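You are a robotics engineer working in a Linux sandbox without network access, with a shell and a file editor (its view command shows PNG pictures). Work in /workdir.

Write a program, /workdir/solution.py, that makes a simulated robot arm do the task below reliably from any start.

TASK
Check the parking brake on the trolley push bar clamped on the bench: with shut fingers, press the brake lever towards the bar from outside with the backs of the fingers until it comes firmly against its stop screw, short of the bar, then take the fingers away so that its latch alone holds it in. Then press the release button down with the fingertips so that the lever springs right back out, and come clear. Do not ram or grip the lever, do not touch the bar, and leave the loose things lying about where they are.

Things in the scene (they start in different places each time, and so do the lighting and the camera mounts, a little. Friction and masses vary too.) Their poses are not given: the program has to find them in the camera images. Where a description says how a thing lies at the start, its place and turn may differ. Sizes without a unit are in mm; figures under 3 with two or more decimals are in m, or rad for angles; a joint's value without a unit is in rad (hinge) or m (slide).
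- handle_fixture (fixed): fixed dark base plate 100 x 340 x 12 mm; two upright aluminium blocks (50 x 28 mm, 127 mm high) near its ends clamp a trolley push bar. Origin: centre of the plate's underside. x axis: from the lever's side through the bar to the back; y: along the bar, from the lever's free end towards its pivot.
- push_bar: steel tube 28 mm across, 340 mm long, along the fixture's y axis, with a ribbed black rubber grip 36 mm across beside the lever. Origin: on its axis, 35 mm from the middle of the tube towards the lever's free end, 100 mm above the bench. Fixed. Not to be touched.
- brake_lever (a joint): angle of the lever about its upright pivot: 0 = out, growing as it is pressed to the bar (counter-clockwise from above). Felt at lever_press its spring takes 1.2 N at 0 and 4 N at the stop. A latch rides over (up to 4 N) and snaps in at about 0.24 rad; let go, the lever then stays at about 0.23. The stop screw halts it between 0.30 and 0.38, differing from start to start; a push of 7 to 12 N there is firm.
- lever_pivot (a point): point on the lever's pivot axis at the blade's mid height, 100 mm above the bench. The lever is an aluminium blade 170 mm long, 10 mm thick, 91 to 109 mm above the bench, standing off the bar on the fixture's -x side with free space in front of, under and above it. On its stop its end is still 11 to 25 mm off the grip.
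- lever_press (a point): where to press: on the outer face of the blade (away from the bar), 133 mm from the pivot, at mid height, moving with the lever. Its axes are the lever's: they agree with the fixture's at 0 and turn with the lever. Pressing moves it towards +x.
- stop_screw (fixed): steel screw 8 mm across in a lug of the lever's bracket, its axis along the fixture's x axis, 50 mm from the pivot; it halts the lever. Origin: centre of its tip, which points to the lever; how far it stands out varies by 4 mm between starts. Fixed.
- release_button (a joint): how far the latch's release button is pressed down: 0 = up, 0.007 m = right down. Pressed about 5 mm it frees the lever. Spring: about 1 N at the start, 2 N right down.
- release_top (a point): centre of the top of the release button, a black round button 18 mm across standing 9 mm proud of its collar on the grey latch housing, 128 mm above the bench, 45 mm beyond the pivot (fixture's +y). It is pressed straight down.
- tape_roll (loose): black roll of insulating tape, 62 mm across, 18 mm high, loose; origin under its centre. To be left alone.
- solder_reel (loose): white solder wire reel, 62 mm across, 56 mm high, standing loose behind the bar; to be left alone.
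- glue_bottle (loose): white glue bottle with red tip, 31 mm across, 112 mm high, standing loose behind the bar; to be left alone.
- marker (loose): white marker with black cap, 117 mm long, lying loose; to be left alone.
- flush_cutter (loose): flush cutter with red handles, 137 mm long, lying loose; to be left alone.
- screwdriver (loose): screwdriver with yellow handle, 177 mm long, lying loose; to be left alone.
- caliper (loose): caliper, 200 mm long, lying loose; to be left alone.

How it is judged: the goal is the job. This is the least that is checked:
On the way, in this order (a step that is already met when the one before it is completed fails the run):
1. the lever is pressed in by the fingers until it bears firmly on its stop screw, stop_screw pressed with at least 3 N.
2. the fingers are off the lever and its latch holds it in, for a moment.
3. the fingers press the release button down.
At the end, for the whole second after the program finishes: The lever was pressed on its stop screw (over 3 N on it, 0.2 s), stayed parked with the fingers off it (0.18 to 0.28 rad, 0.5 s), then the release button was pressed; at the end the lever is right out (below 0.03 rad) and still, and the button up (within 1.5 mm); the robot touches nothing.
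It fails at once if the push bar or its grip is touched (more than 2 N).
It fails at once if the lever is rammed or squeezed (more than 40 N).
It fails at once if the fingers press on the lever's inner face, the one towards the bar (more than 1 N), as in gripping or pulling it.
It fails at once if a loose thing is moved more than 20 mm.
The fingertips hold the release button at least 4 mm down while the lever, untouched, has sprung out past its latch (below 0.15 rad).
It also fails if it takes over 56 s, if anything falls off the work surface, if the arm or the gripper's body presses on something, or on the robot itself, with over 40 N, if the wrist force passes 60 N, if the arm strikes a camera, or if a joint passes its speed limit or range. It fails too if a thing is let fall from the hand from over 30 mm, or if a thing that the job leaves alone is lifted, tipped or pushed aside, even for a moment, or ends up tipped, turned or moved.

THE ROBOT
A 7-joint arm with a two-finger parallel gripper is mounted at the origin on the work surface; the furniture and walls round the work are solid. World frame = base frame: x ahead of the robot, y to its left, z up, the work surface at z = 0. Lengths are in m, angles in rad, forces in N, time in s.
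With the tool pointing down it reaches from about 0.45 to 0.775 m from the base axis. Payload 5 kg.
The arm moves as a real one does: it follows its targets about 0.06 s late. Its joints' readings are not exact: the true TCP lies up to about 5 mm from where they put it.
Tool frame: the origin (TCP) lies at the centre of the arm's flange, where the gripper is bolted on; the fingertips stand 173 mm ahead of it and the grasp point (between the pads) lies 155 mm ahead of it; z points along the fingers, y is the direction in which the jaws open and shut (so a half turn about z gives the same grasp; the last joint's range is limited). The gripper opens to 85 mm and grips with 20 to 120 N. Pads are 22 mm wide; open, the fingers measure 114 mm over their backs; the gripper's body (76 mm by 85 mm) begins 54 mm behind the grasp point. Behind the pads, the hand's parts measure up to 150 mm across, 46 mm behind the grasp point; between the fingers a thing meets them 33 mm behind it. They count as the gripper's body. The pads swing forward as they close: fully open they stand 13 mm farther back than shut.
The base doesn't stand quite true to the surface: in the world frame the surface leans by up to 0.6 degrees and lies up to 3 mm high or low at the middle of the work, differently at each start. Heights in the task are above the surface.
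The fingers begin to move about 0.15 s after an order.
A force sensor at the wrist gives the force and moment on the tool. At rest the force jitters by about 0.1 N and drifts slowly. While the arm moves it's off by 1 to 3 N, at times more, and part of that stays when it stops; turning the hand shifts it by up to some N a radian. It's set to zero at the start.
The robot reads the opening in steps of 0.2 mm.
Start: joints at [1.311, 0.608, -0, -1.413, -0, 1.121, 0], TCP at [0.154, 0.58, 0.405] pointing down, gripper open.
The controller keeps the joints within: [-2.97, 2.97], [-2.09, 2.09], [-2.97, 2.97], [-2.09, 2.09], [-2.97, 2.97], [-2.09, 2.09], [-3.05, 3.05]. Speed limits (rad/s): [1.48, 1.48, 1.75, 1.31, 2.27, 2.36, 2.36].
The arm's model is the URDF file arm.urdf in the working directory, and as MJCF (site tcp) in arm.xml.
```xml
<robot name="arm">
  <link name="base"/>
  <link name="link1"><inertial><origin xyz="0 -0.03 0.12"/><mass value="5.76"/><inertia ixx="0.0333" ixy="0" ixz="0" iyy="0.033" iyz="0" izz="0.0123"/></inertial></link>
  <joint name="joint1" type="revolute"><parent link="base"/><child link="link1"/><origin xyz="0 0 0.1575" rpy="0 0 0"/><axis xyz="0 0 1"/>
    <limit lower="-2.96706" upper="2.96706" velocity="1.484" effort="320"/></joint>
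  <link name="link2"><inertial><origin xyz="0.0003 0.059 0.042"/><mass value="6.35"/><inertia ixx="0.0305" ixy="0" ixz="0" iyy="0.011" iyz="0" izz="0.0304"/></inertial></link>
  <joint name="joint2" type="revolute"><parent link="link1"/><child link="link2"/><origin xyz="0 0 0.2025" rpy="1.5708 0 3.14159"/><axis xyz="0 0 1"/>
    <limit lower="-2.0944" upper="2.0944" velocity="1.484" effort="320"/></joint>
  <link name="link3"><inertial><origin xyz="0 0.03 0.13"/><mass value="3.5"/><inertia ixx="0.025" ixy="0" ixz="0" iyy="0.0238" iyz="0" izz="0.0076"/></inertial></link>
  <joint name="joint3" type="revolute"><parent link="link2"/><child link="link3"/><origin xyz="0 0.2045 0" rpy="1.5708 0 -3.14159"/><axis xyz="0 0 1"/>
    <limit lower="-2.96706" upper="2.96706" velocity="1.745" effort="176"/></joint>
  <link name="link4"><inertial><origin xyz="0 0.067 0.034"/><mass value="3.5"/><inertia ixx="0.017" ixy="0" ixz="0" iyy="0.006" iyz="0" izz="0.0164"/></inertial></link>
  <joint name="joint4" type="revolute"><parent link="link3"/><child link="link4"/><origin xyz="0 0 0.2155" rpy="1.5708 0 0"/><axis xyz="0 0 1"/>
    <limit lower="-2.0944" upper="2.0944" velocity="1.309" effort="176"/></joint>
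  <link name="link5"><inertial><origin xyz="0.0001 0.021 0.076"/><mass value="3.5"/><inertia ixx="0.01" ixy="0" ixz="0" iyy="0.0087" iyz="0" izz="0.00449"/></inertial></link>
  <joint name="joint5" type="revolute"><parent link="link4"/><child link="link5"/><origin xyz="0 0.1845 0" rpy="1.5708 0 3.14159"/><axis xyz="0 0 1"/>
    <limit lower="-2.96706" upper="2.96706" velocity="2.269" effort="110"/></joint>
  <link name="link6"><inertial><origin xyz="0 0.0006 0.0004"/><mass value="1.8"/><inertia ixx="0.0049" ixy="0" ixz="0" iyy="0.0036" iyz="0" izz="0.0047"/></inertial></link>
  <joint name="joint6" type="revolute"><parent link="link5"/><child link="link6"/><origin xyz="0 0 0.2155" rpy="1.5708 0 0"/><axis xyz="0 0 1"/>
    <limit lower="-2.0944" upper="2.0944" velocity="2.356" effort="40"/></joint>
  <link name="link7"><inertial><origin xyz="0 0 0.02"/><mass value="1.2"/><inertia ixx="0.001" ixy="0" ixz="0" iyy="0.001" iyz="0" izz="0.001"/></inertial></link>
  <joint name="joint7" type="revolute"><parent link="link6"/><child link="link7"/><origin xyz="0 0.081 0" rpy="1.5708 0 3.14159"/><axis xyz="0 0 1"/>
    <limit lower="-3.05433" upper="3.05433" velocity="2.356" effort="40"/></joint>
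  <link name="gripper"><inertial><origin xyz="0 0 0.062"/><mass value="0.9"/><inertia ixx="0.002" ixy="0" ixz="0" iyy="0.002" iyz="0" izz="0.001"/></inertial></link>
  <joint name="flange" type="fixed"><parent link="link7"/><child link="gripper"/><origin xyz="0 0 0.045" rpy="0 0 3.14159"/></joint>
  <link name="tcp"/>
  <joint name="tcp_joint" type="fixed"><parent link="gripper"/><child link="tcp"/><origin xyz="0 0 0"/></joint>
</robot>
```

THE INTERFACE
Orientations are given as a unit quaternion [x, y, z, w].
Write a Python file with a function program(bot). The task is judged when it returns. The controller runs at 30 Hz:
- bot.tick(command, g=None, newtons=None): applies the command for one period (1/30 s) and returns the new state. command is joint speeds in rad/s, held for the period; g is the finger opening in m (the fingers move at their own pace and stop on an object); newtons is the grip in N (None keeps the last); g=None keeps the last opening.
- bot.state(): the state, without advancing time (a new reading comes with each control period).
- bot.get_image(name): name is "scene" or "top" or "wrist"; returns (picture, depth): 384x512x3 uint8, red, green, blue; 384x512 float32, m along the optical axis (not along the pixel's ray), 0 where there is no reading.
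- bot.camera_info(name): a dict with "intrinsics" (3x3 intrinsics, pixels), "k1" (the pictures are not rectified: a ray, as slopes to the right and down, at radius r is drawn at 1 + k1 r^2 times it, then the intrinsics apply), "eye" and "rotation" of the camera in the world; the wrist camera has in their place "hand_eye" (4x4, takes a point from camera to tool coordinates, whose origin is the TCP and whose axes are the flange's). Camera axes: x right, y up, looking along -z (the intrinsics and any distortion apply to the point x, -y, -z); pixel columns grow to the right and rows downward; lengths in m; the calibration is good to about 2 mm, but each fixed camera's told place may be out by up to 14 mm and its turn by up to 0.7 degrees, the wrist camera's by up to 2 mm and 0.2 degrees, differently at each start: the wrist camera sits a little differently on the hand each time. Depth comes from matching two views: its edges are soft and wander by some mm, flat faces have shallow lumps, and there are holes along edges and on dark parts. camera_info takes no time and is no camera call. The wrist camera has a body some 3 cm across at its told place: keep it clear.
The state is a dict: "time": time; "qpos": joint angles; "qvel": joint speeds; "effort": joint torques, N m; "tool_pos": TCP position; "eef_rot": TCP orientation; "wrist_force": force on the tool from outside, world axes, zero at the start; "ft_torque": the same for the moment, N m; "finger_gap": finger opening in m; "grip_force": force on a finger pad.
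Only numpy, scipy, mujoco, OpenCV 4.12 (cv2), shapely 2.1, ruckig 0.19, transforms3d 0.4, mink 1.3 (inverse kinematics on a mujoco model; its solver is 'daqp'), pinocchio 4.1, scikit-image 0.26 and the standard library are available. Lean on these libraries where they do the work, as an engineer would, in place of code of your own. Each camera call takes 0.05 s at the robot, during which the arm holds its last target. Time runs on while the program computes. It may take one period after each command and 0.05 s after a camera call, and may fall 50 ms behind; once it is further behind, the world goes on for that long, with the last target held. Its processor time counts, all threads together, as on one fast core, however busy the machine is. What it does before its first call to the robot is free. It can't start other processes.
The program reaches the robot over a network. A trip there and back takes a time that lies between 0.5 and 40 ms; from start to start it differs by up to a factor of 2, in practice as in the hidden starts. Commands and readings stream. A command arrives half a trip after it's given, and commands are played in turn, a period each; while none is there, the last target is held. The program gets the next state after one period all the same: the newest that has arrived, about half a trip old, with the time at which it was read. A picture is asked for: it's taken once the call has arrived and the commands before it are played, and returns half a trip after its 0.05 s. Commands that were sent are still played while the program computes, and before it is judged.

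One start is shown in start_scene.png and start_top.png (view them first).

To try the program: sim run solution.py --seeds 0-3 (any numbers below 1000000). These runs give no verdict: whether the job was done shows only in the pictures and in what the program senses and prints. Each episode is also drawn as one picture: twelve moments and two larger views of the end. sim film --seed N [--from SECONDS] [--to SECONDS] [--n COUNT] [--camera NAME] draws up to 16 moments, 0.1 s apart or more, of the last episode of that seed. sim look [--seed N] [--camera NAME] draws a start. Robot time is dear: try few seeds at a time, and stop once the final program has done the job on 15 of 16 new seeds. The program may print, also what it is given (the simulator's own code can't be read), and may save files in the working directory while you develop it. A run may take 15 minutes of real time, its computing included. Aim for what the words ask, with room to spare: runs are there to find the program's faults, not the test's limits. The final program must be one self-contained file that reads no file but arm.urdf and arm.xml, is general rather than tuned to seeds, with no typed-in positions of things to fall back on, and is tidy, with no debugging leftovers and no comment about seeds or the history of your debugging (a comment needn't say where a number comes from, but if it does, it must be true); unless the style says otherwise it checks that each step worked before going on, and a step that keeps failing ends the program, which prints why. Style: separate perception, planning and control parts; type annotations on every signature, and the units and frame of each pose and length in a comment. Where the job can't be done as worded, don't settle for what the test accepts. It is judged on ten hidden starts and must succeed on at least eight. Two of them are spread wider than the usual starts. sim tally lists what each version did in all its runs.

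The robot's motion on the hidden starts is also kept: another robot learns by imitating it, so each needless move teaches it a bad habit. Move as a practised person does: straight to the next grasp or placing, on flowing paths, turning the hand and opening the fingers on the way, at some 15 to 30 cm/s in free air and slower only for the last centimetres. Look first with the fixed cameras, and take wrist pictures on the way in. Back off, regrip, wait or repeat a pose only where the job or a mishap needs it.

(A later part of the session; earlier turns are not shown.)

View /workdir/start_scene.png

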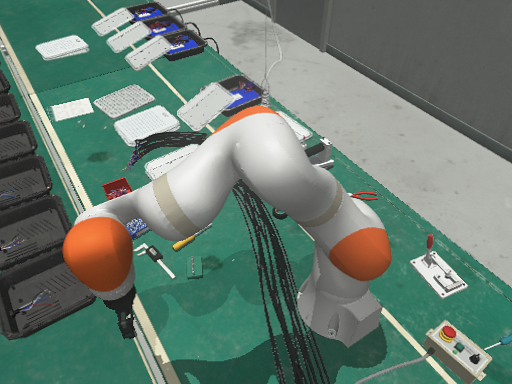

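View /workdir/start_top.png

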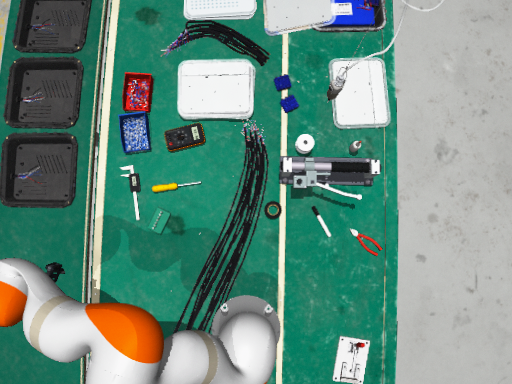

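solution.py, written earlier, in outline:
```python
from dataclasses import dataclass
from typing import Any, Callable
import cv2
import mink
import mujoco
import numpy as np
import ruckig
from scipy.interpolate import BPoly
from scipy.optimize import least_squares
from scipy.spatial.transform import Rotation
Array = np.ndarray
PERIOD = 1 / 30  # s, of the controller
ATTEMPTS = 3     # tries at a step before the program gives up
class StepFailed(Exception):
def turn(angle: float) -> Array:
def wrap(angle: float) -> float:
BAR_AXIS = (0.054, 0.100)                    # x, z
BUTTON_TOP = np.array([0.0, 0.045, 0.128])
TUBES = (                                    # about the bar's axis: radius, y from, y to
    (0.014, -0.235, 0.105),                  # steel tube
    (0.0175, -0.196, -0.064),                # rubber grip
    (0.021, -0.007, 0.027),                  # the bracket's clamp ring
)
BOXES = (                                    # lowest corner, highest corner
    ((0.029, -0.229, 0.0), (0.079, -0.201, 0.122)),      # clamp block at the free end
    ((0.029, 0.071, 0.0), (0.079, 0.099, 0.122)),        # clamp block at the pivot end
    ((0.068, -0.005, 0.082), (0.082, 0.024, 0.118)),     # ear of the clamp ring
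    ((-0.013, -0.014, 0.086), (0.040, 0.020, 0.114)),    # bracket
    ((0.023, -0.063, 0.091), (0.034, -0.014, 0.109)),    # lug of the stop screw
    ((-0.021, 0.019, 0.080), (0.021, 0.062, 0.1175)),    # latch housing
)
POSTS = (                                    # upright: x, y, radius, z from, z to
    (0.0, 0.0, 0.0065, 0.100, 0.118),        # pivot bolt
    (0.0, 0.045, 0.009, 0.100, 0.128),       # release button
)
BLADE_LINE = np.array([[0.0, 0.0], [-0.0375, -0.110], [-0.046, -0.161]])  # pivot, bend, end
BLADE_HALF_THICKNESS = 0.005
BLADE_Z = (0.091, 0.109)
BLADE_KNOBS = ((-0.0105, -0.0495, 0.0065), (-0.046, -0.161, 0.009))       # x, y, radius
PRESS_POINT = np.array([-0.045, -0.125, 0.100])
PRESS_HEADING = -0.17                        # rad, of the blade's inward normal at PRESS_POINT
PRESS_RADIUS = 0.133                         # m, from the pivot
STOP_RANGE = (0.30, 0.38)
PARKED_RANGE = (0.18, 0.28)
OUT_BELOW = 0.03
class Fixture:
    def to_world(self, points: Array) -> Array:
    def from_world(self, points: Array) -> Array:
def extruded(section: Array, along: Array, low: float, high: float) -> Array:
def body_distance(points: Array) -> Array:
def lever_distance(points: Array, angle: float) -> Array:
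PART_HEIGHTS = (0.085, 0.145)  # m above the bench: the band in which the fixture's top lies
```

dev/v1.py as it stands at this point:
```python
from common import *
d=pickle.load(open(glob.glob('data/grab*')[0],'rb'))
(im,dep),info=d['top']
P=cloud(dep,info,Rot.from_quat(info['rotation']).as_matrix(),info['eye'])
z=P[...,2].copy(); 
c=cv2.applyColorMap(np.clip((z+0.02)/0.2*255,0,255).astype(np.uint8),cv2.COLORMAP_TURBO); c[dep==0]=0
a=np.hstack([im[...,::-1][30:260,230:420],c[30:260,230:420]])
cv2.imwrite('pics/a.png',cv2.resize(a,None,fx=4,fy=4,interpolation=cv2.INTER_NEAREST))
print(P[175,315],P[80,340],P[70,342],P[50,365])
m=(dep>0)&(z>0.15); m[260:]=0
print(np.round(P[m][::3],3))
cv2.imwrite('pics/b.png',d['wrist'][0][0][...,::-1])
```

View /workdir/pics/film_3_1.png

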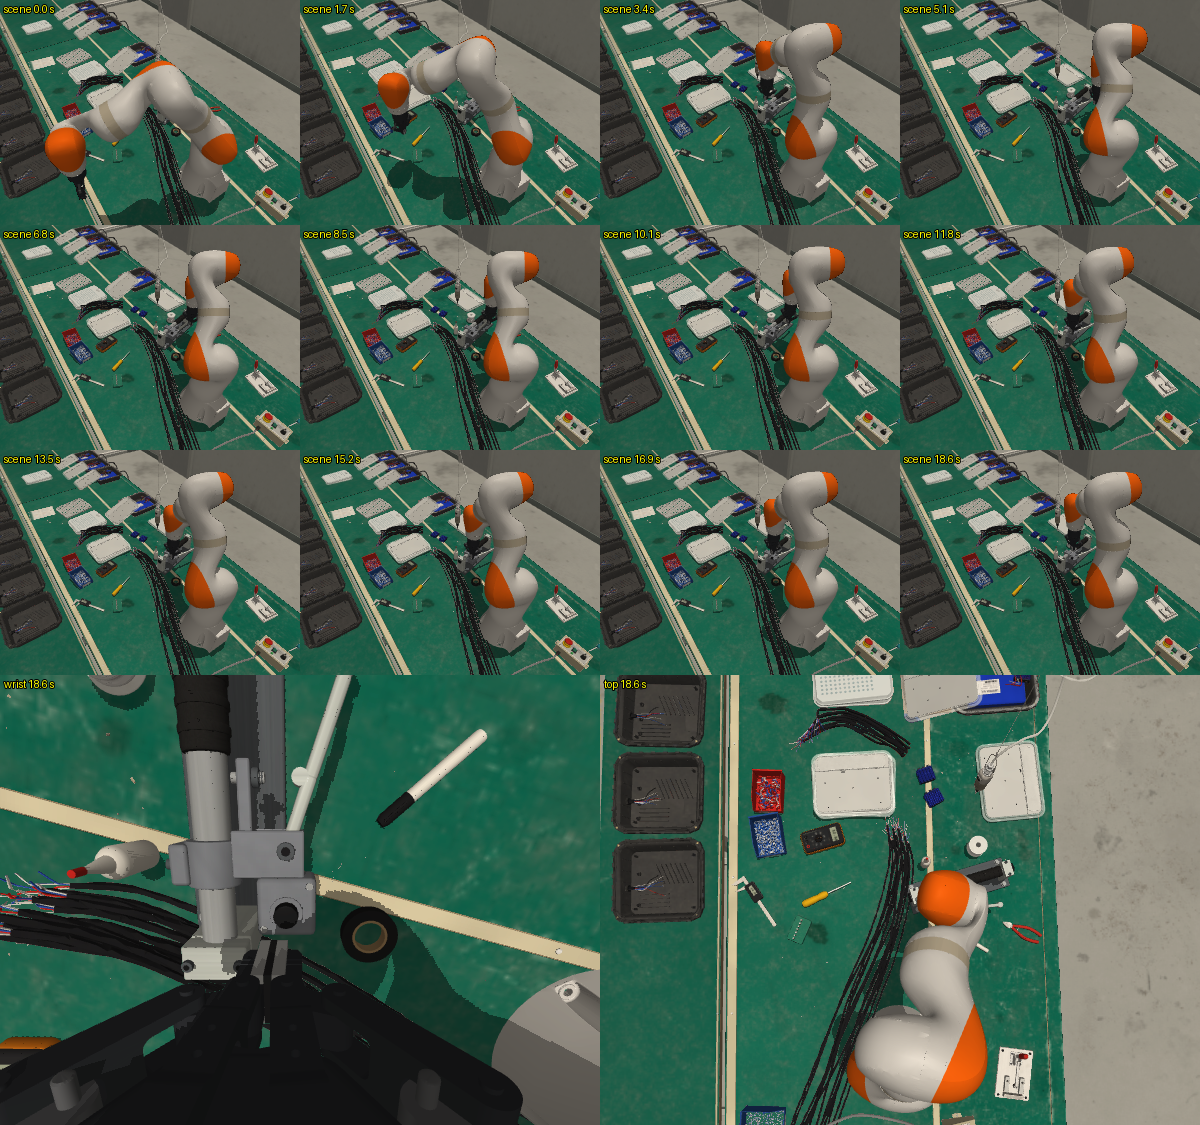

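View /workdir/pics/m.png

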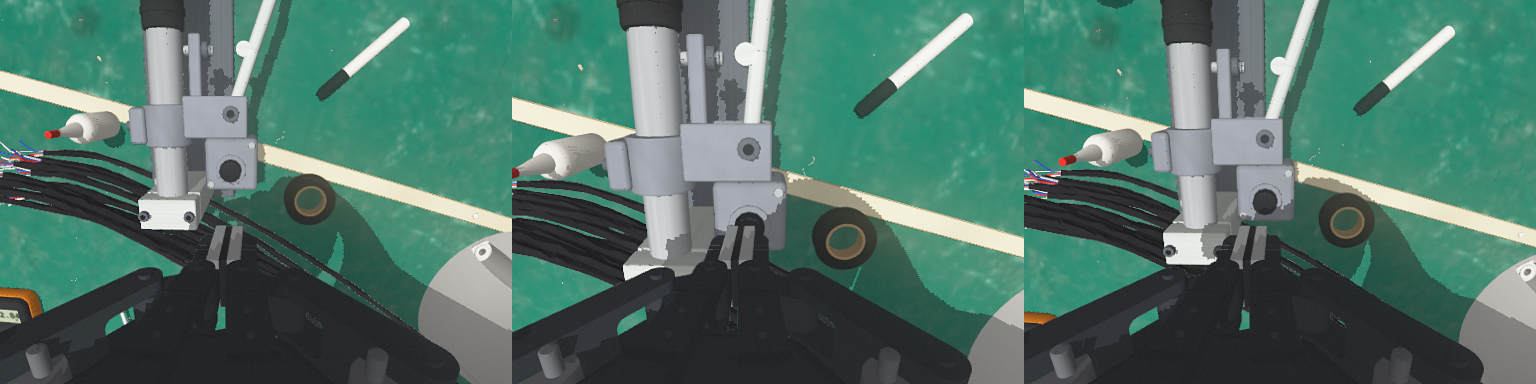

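```bash
cd /workdir; cat > dev/tq.py <<'E'
import pickle,sys,glob,os,numpy as np
from scipy.spatial.transform import Rotation as Rot
f=sorted(glob.glob('data/run_*'),key=os.path.getmtime)[-1]
d=pickle.load(open(f,'rb'))
def avg(t0,t1):
    L=[np.r_[s['wrist_force']@Rot.from_quat(s['eef_rot']).as_matrix(),s['ft_torque']@Rot.from_quat(s['eef_rot']).as_matrix()] for c,s,p,z in d['ticks'] if t0<s['time']<t1]
    return np.mean(L,0)
a,b=avg(7.9,8.33),avg(8.6,9.0); D=b-a; print(a,b,D,sep='\n')
# M = r x F ; r=(rx,-0.016,rz)
F,M=D[:3],D[3:]; ry=-0.016
print('rz',(ry*F[2]-M[0])/F[1],'rx',(M[2]+ry*F[0])/F[1])
a,b=avg(12.6,12.88),avg(15.39,15.43); D=b-a; print(D, 'ry',D[3]/D[2],'rx',-D[4]/D[2])
o,yaw=d['fix'][1]; R=Rot.from_euler('z',yaw).as_matrix()
for c,s,p,z in d['ticks']:
    if 5.2<s['time']<5.7 or 6.2<s['time']<6.6 or 8.3<s['time']<8.6 or 9.4<s['time']<9.7 or 12.85<s['time']<13.1:
        r=Rot.from_quat(s['eef_rot']).as_matrix(); tip=s['tool_pos']+.173*r[:,2]
        print(round(s['time'],3),round(np.arctan2(r[1,0],r[0,0])-yaw+np.pi/2+.17,3),np.round((p[:3]-o)@R*1000,2),np.round((tip-o)@R*1000,2),np.round((s['wrist_force']-z)@r,1),round(s['grip_force'],2))
E
python dev/tq.py; sim film --seed 1 --from 5.2 --to 9.7 --n 6 --camera wrist
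```

```text
[-4.32699498  4.01423525  0.30255816 -0.6861253  -0.60179098 -0.04911269]
[-5.65251658  9.74077412 -1.54273451 -1.72985758 -0.85496755 -0.07298459]
[-1.3255216   5.72653888 -1.84529267 -1.04373228 -0.25317656 -0.0238719 ]
rz 0.18741808723315143 rx -0.0004651254958491387
[-6.91348318e-01  1.13764150e+00 -8.04215388e+00 -3.11028655e-01
 -2.03958450e-01  6.12986941e-03] ry 0.03867479534331135 rx -0.02536117231674194
5.208 -0.07 [ -69.02 -117.78   80.14] [ -72.25 -116.82   81.76] [-1.1  0.4  1.3] 0.0
5.242 -0.07 [ -67.72 -118.1    80.  ] [ -70.69 -117.3    80.69] [-1.8  0.4  1.6] 0.0
5.275 -0.07 [ -66.78 -118.62   80.  ] [ -69.25 -117.64   80.12] [-0.  -0.3 -0.3] 0.0
5.308 -0.068 [ -65.85 -119.15   80.  ] [ -67.95 -118.05   79.92] [-0.7  0.2 -1. ] 0.0
5.342 -0.062 [ -64.91 -119.66   80.  ] [ -66.87 -118.53   79.9 ] [-0.1  0.5 -1.2] 0.0
5.375 -0.054 [ -63.97 -120.17   80.  ] [ -65.89 -119.06   79.92] [-0.1  0.4 -0.6] 0.0
5.408 -0.047 [ -63.02 -120.67   80.  ] [ -64.95 -119.6    79.96] [ 0.1  0.6 -0.8] 0.0
5.442 -0.039 [ -62.07 -121.16   80.  ] [ -64.01 -120.13   79.98] [-0.1  0.1 -1.1] 0.0
5.475 -0.031 [ -61.12 -121.64   80.  ] [ -63.09 -120.62   79.99] [-0.9  1.7 -1.2] 0.67
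5.508 -0.023 [ -60.16 -122.12   80.  ] [ -62.19 -121.07   79.98] [-0.9  1.6 -1.5] 0.69
5.542 -0.015 [ -59.2  -122.59   80.  ] [ -61.26 -121.53   79.97] [-1.   0.9 -1.9] 0.7
5.575 -0.008 [ -58.23 -123.05   80.  ] [ -60.33 -121.98   79.96] [-1.4  1.5 -1.5] 0.95
5.608 0.0 [ -57.26 -123.5    80.  ] [ -59.39 -122.42   79.95] [-2.   2.4 -1.2] 0.96
5.642 0.008 [ -56.29 -123.95   80.  ] [ -58.44 -122.88   79.94] [-1.7  1.7 -1.3] 0.94
5.675 0.016 [ -55.31 -124.39   80.  ] [ -57.46 -123.32   79.94] [-2.1  2.  -1.4] 1.0
6.208 0.142 [ -39.27 -130.34   80.  ] [ -41.61 -129.48   79.9 ] [-2.7  3.  -1.2] 1.21
6.242 0.15 [ -38.25 -130.65   80.  ] [ -40.59 -129.79   79.9 ] [-2.9  2.8 -1.4] 1.21
6.275 0.158 [ -37.22 -130.94   80.  ] [ -39.56 -130.11   79.9 ] [-2.4  2.8 -1.1] 1.21
6.308 0.165 [ -36.19 -131.24   80.  ] [ -38.54 -130.41   79.9 ] [-2.2  2.7 -0.5] 1.19
6.342 0.173 [ -35.16 -131.51   80.  ] [ -37.51 -130.74   79.91] [-2.1  3.  -0.3] 1.04
6.375 0.181 [ -34.12 -131.79   80.  ] [ -36.47 -131.02   79.91] [-2.3  2.8 -0.5] 1.01
6.408 0.189 [ -33.09 -132.05   80.  ] [ -35.42 -131.33   79.91] [-2.2  1.9 -1.3] 0.97
6.442 0.197 [ -32.05 -132.31   80.  ] [ -34.38 -131.6    79.91] [-2.5  2.5 -0.8] 1.38
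6.475 0.205 [ -31.01 -132.56   80.  ] [ -33.4  -131.82   79.89] [-2.   2.7 -0.3] 1.44
6.508 0.213 [ -29.96 -132.79   80.  ] [ -32.38 -132.07   79.88] [-2.1  3.  -0.9] 1.45
6.542 0.22 [ -28.92 -133.03   80.  ] [ -31.35 -132.31   79.89] [-3.2  3.  -0.9] 1.46
6.575 0.228 [ -27.87 -133.25   80.  ] [ -30.31 -132.53   79.88] [-3.5  3.5 -1.2] 1.48
8.308 0.339 [ -14.71 -135.34   80.  ] [ -15.48 -135.03   79.85] [-3.5  4.1 -0.9] 1.78
8.342 0.341 [ -14.53 -135.36   80.  ] [ -15.3  -135.05   79.85] [-3.   4.  -0.7] 1.79
8.375 0.342 [ -14.34 -135.38   80.  ] [ -15.11 -135.07   79.85] [-3.2  4.1 -1.3] 1.88
8.408 0.344 [ -14.16 -135.4    80.  ] [ -14.96 -135.08   79.84] [-3.6  5.8 -1.2] 2.77
8.442 0.345 [ -14.03 -135.41   80.  ] [ -14.88 -135.09   79.82] [-4.1  7.3 -1.4] 3.4
8.475 0.346 [ -13.96 -135.42   80.  ] [ -14.81 -135.1    79.81] [-4.2  8.2 -1.9] 3.97
8.508 0.347 [ -13.92 -135.42   80.  ] [ -14.76 -135.11   79.8 ] [-4.4  9.  -2.3] 4.32
8.542 0.348 [ -13.9  -135.43   80.  ] [ -14.74 -135.11   79.79] [-4.7  9.4 -2.6] 4.53
8.575 0.348 [ -13.9  -135.43   80.  ] [ -14.73 -135.11   79.78] [-4.6  9.6 -2.7] 4.63
9.408 0.254 [ -29.96 -132.8    80.  ] [ -26.92 -133.39   79.89] [-1.3  3.2  0.6] 1.49
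9.442 0.241 [ -31.58 -132.42   80.  ] [ -28.53 -133.09   79.91] [-0.7  3.3 -1. ] 1.47
9.475 0.229 [ -33.19 -132.03   80.  ] [ -30.15 -132.75   79.91] [-0.2  3.4 -0. ] 1.44
9.508 0.217 [ -34.79 -131.61   80.  ] [ -31.76 -132.39   79.92] [-0.1  3.3 -0.2] 1.42
9.542 0.205 [ -36.39 -131.18   80.  ] [ -33.36 -132.02   79.92] [-0.2  3.  -0.6] 1.4
9.575 0.193 [ -38.4  -131.19   80.36] [ -34.93 -131.64   79.94] [-0.4  0.6 -1.5] 0.32
9.608 0.184 [ -40.33 -131.12   81.47] [ -36.51 -131.31   80.05] [-1.  -0.1 -1. ] 0.0
9.642 0.181 [ -42.13 -130.86   83.35] [ -38.33 -131.12   80.5 ] [-0.1  0.3 -0.1] 0.0
9.675 0.18 [ -43.75 -130.31   86.04] [ -40.27 -130.93   81.55] [ 0.2 -0.1  0.3] 0.0
12.875 0.17 [ -0.    45.   120.32] [ -0.    44.99 120.56] [ 0.2  0.5 -2.9] 0.93
12.908 0.17 [ -0.    45.   120.21] [1.0000e-02 4.5000e+01 1.2048e+02] [-0.   0.9 -6.1] 2.65
12.942 0.17 [ -0.    45.   120.22] [2.0000e-02 4.4980e+01 1.2041e+02] [-0.4  1.4 -9.2] 4.02
12.975 0.17 [ -0.    45.   120.32] [2.0000e-02 4.4990e+01 1.2036e+02] [ -0.5   1.7 -10.6] 4.85
13.008 0.17 [ -0.    45.   120.48] [2.0000e-02 4.4990e+01 1.2039e+02] [-0.4  1.9 -9.9] 4.44
13.042 0.17 [ -0.    45.   120.61] [-1.0000e-02  4.5000e+01  1.2046e+02] [-0.5  1.7 -7.2] 2.98
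13.075 0.17 [ -0.    45.   120.65] [-2.0000e-02  4.5000e+01  1.2056e+02] [-0.3  1.  -3.5] 1.25
picture: /workdir/pics/part_0_1.png
```

View /workdir/pics/part_0_1.png

```bash
cd /workdir; cat > dev/v5.py <<'E'
import sys,glob,os; sys.path.insert(0,'.')
import pickle,numpy as np,cv2
import solution as S
class B:
    def __init__(s,img,info,st=None): s.i,s.f,s.s=img,info,st
    def camera_info(s,n): return s.f
    def get_image(s,n): return s.i
    def state(s): return s.s
d=pickle.load(open(sorted(glob.glob('data/run_*'),key=os.path.getmtime)[-1],'rb'))
fx=S.Fixture(*d['fix'][1]); ims=[]
for (n,img,info,st),a in zip(d['imgs'][1:],(0,.23,0)):
    cl=S.Camera(B(img,info,st),'wrist',1).cloud(); p=fx.from_world(cl); p=p[(p[:,2]>.1)&(p[:,2]<.135)]
    k=4000; gx,gy=np.meshgrid(np.arange(-.07,.05,1/k),np.arange(-.12,.08,1/k)); G=np.c_[gx.ravel(),gy.ravel(),np.full(gx.size,.105)]
    m=(np.minimum(S.body_distance(G),S.lever_distance(G,a))<0).reshape(gx.shape)
    im=np.where(m[...,None],200,255).astype(np.uint8).repeat(3,2)
    col=cv2.applyColorMap(np.clip((p[:,2]-0.1)/0.03*255,0,255).astype(np.uint8)[:,None],cv2.COLORMAP_TURBO)[:,0]
    for q,c in zip(p,col): cv2.circle(im,(int((q[0]+.07)*k),int((q[1]+.12)*k)),1,tuple(map(int,c)),-1)
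    ims.append(im)
cv2.imwrite('pics/a.png',np.hstack(ims))
E
python dev/v5.py
```

View /workdir/pics/a.png

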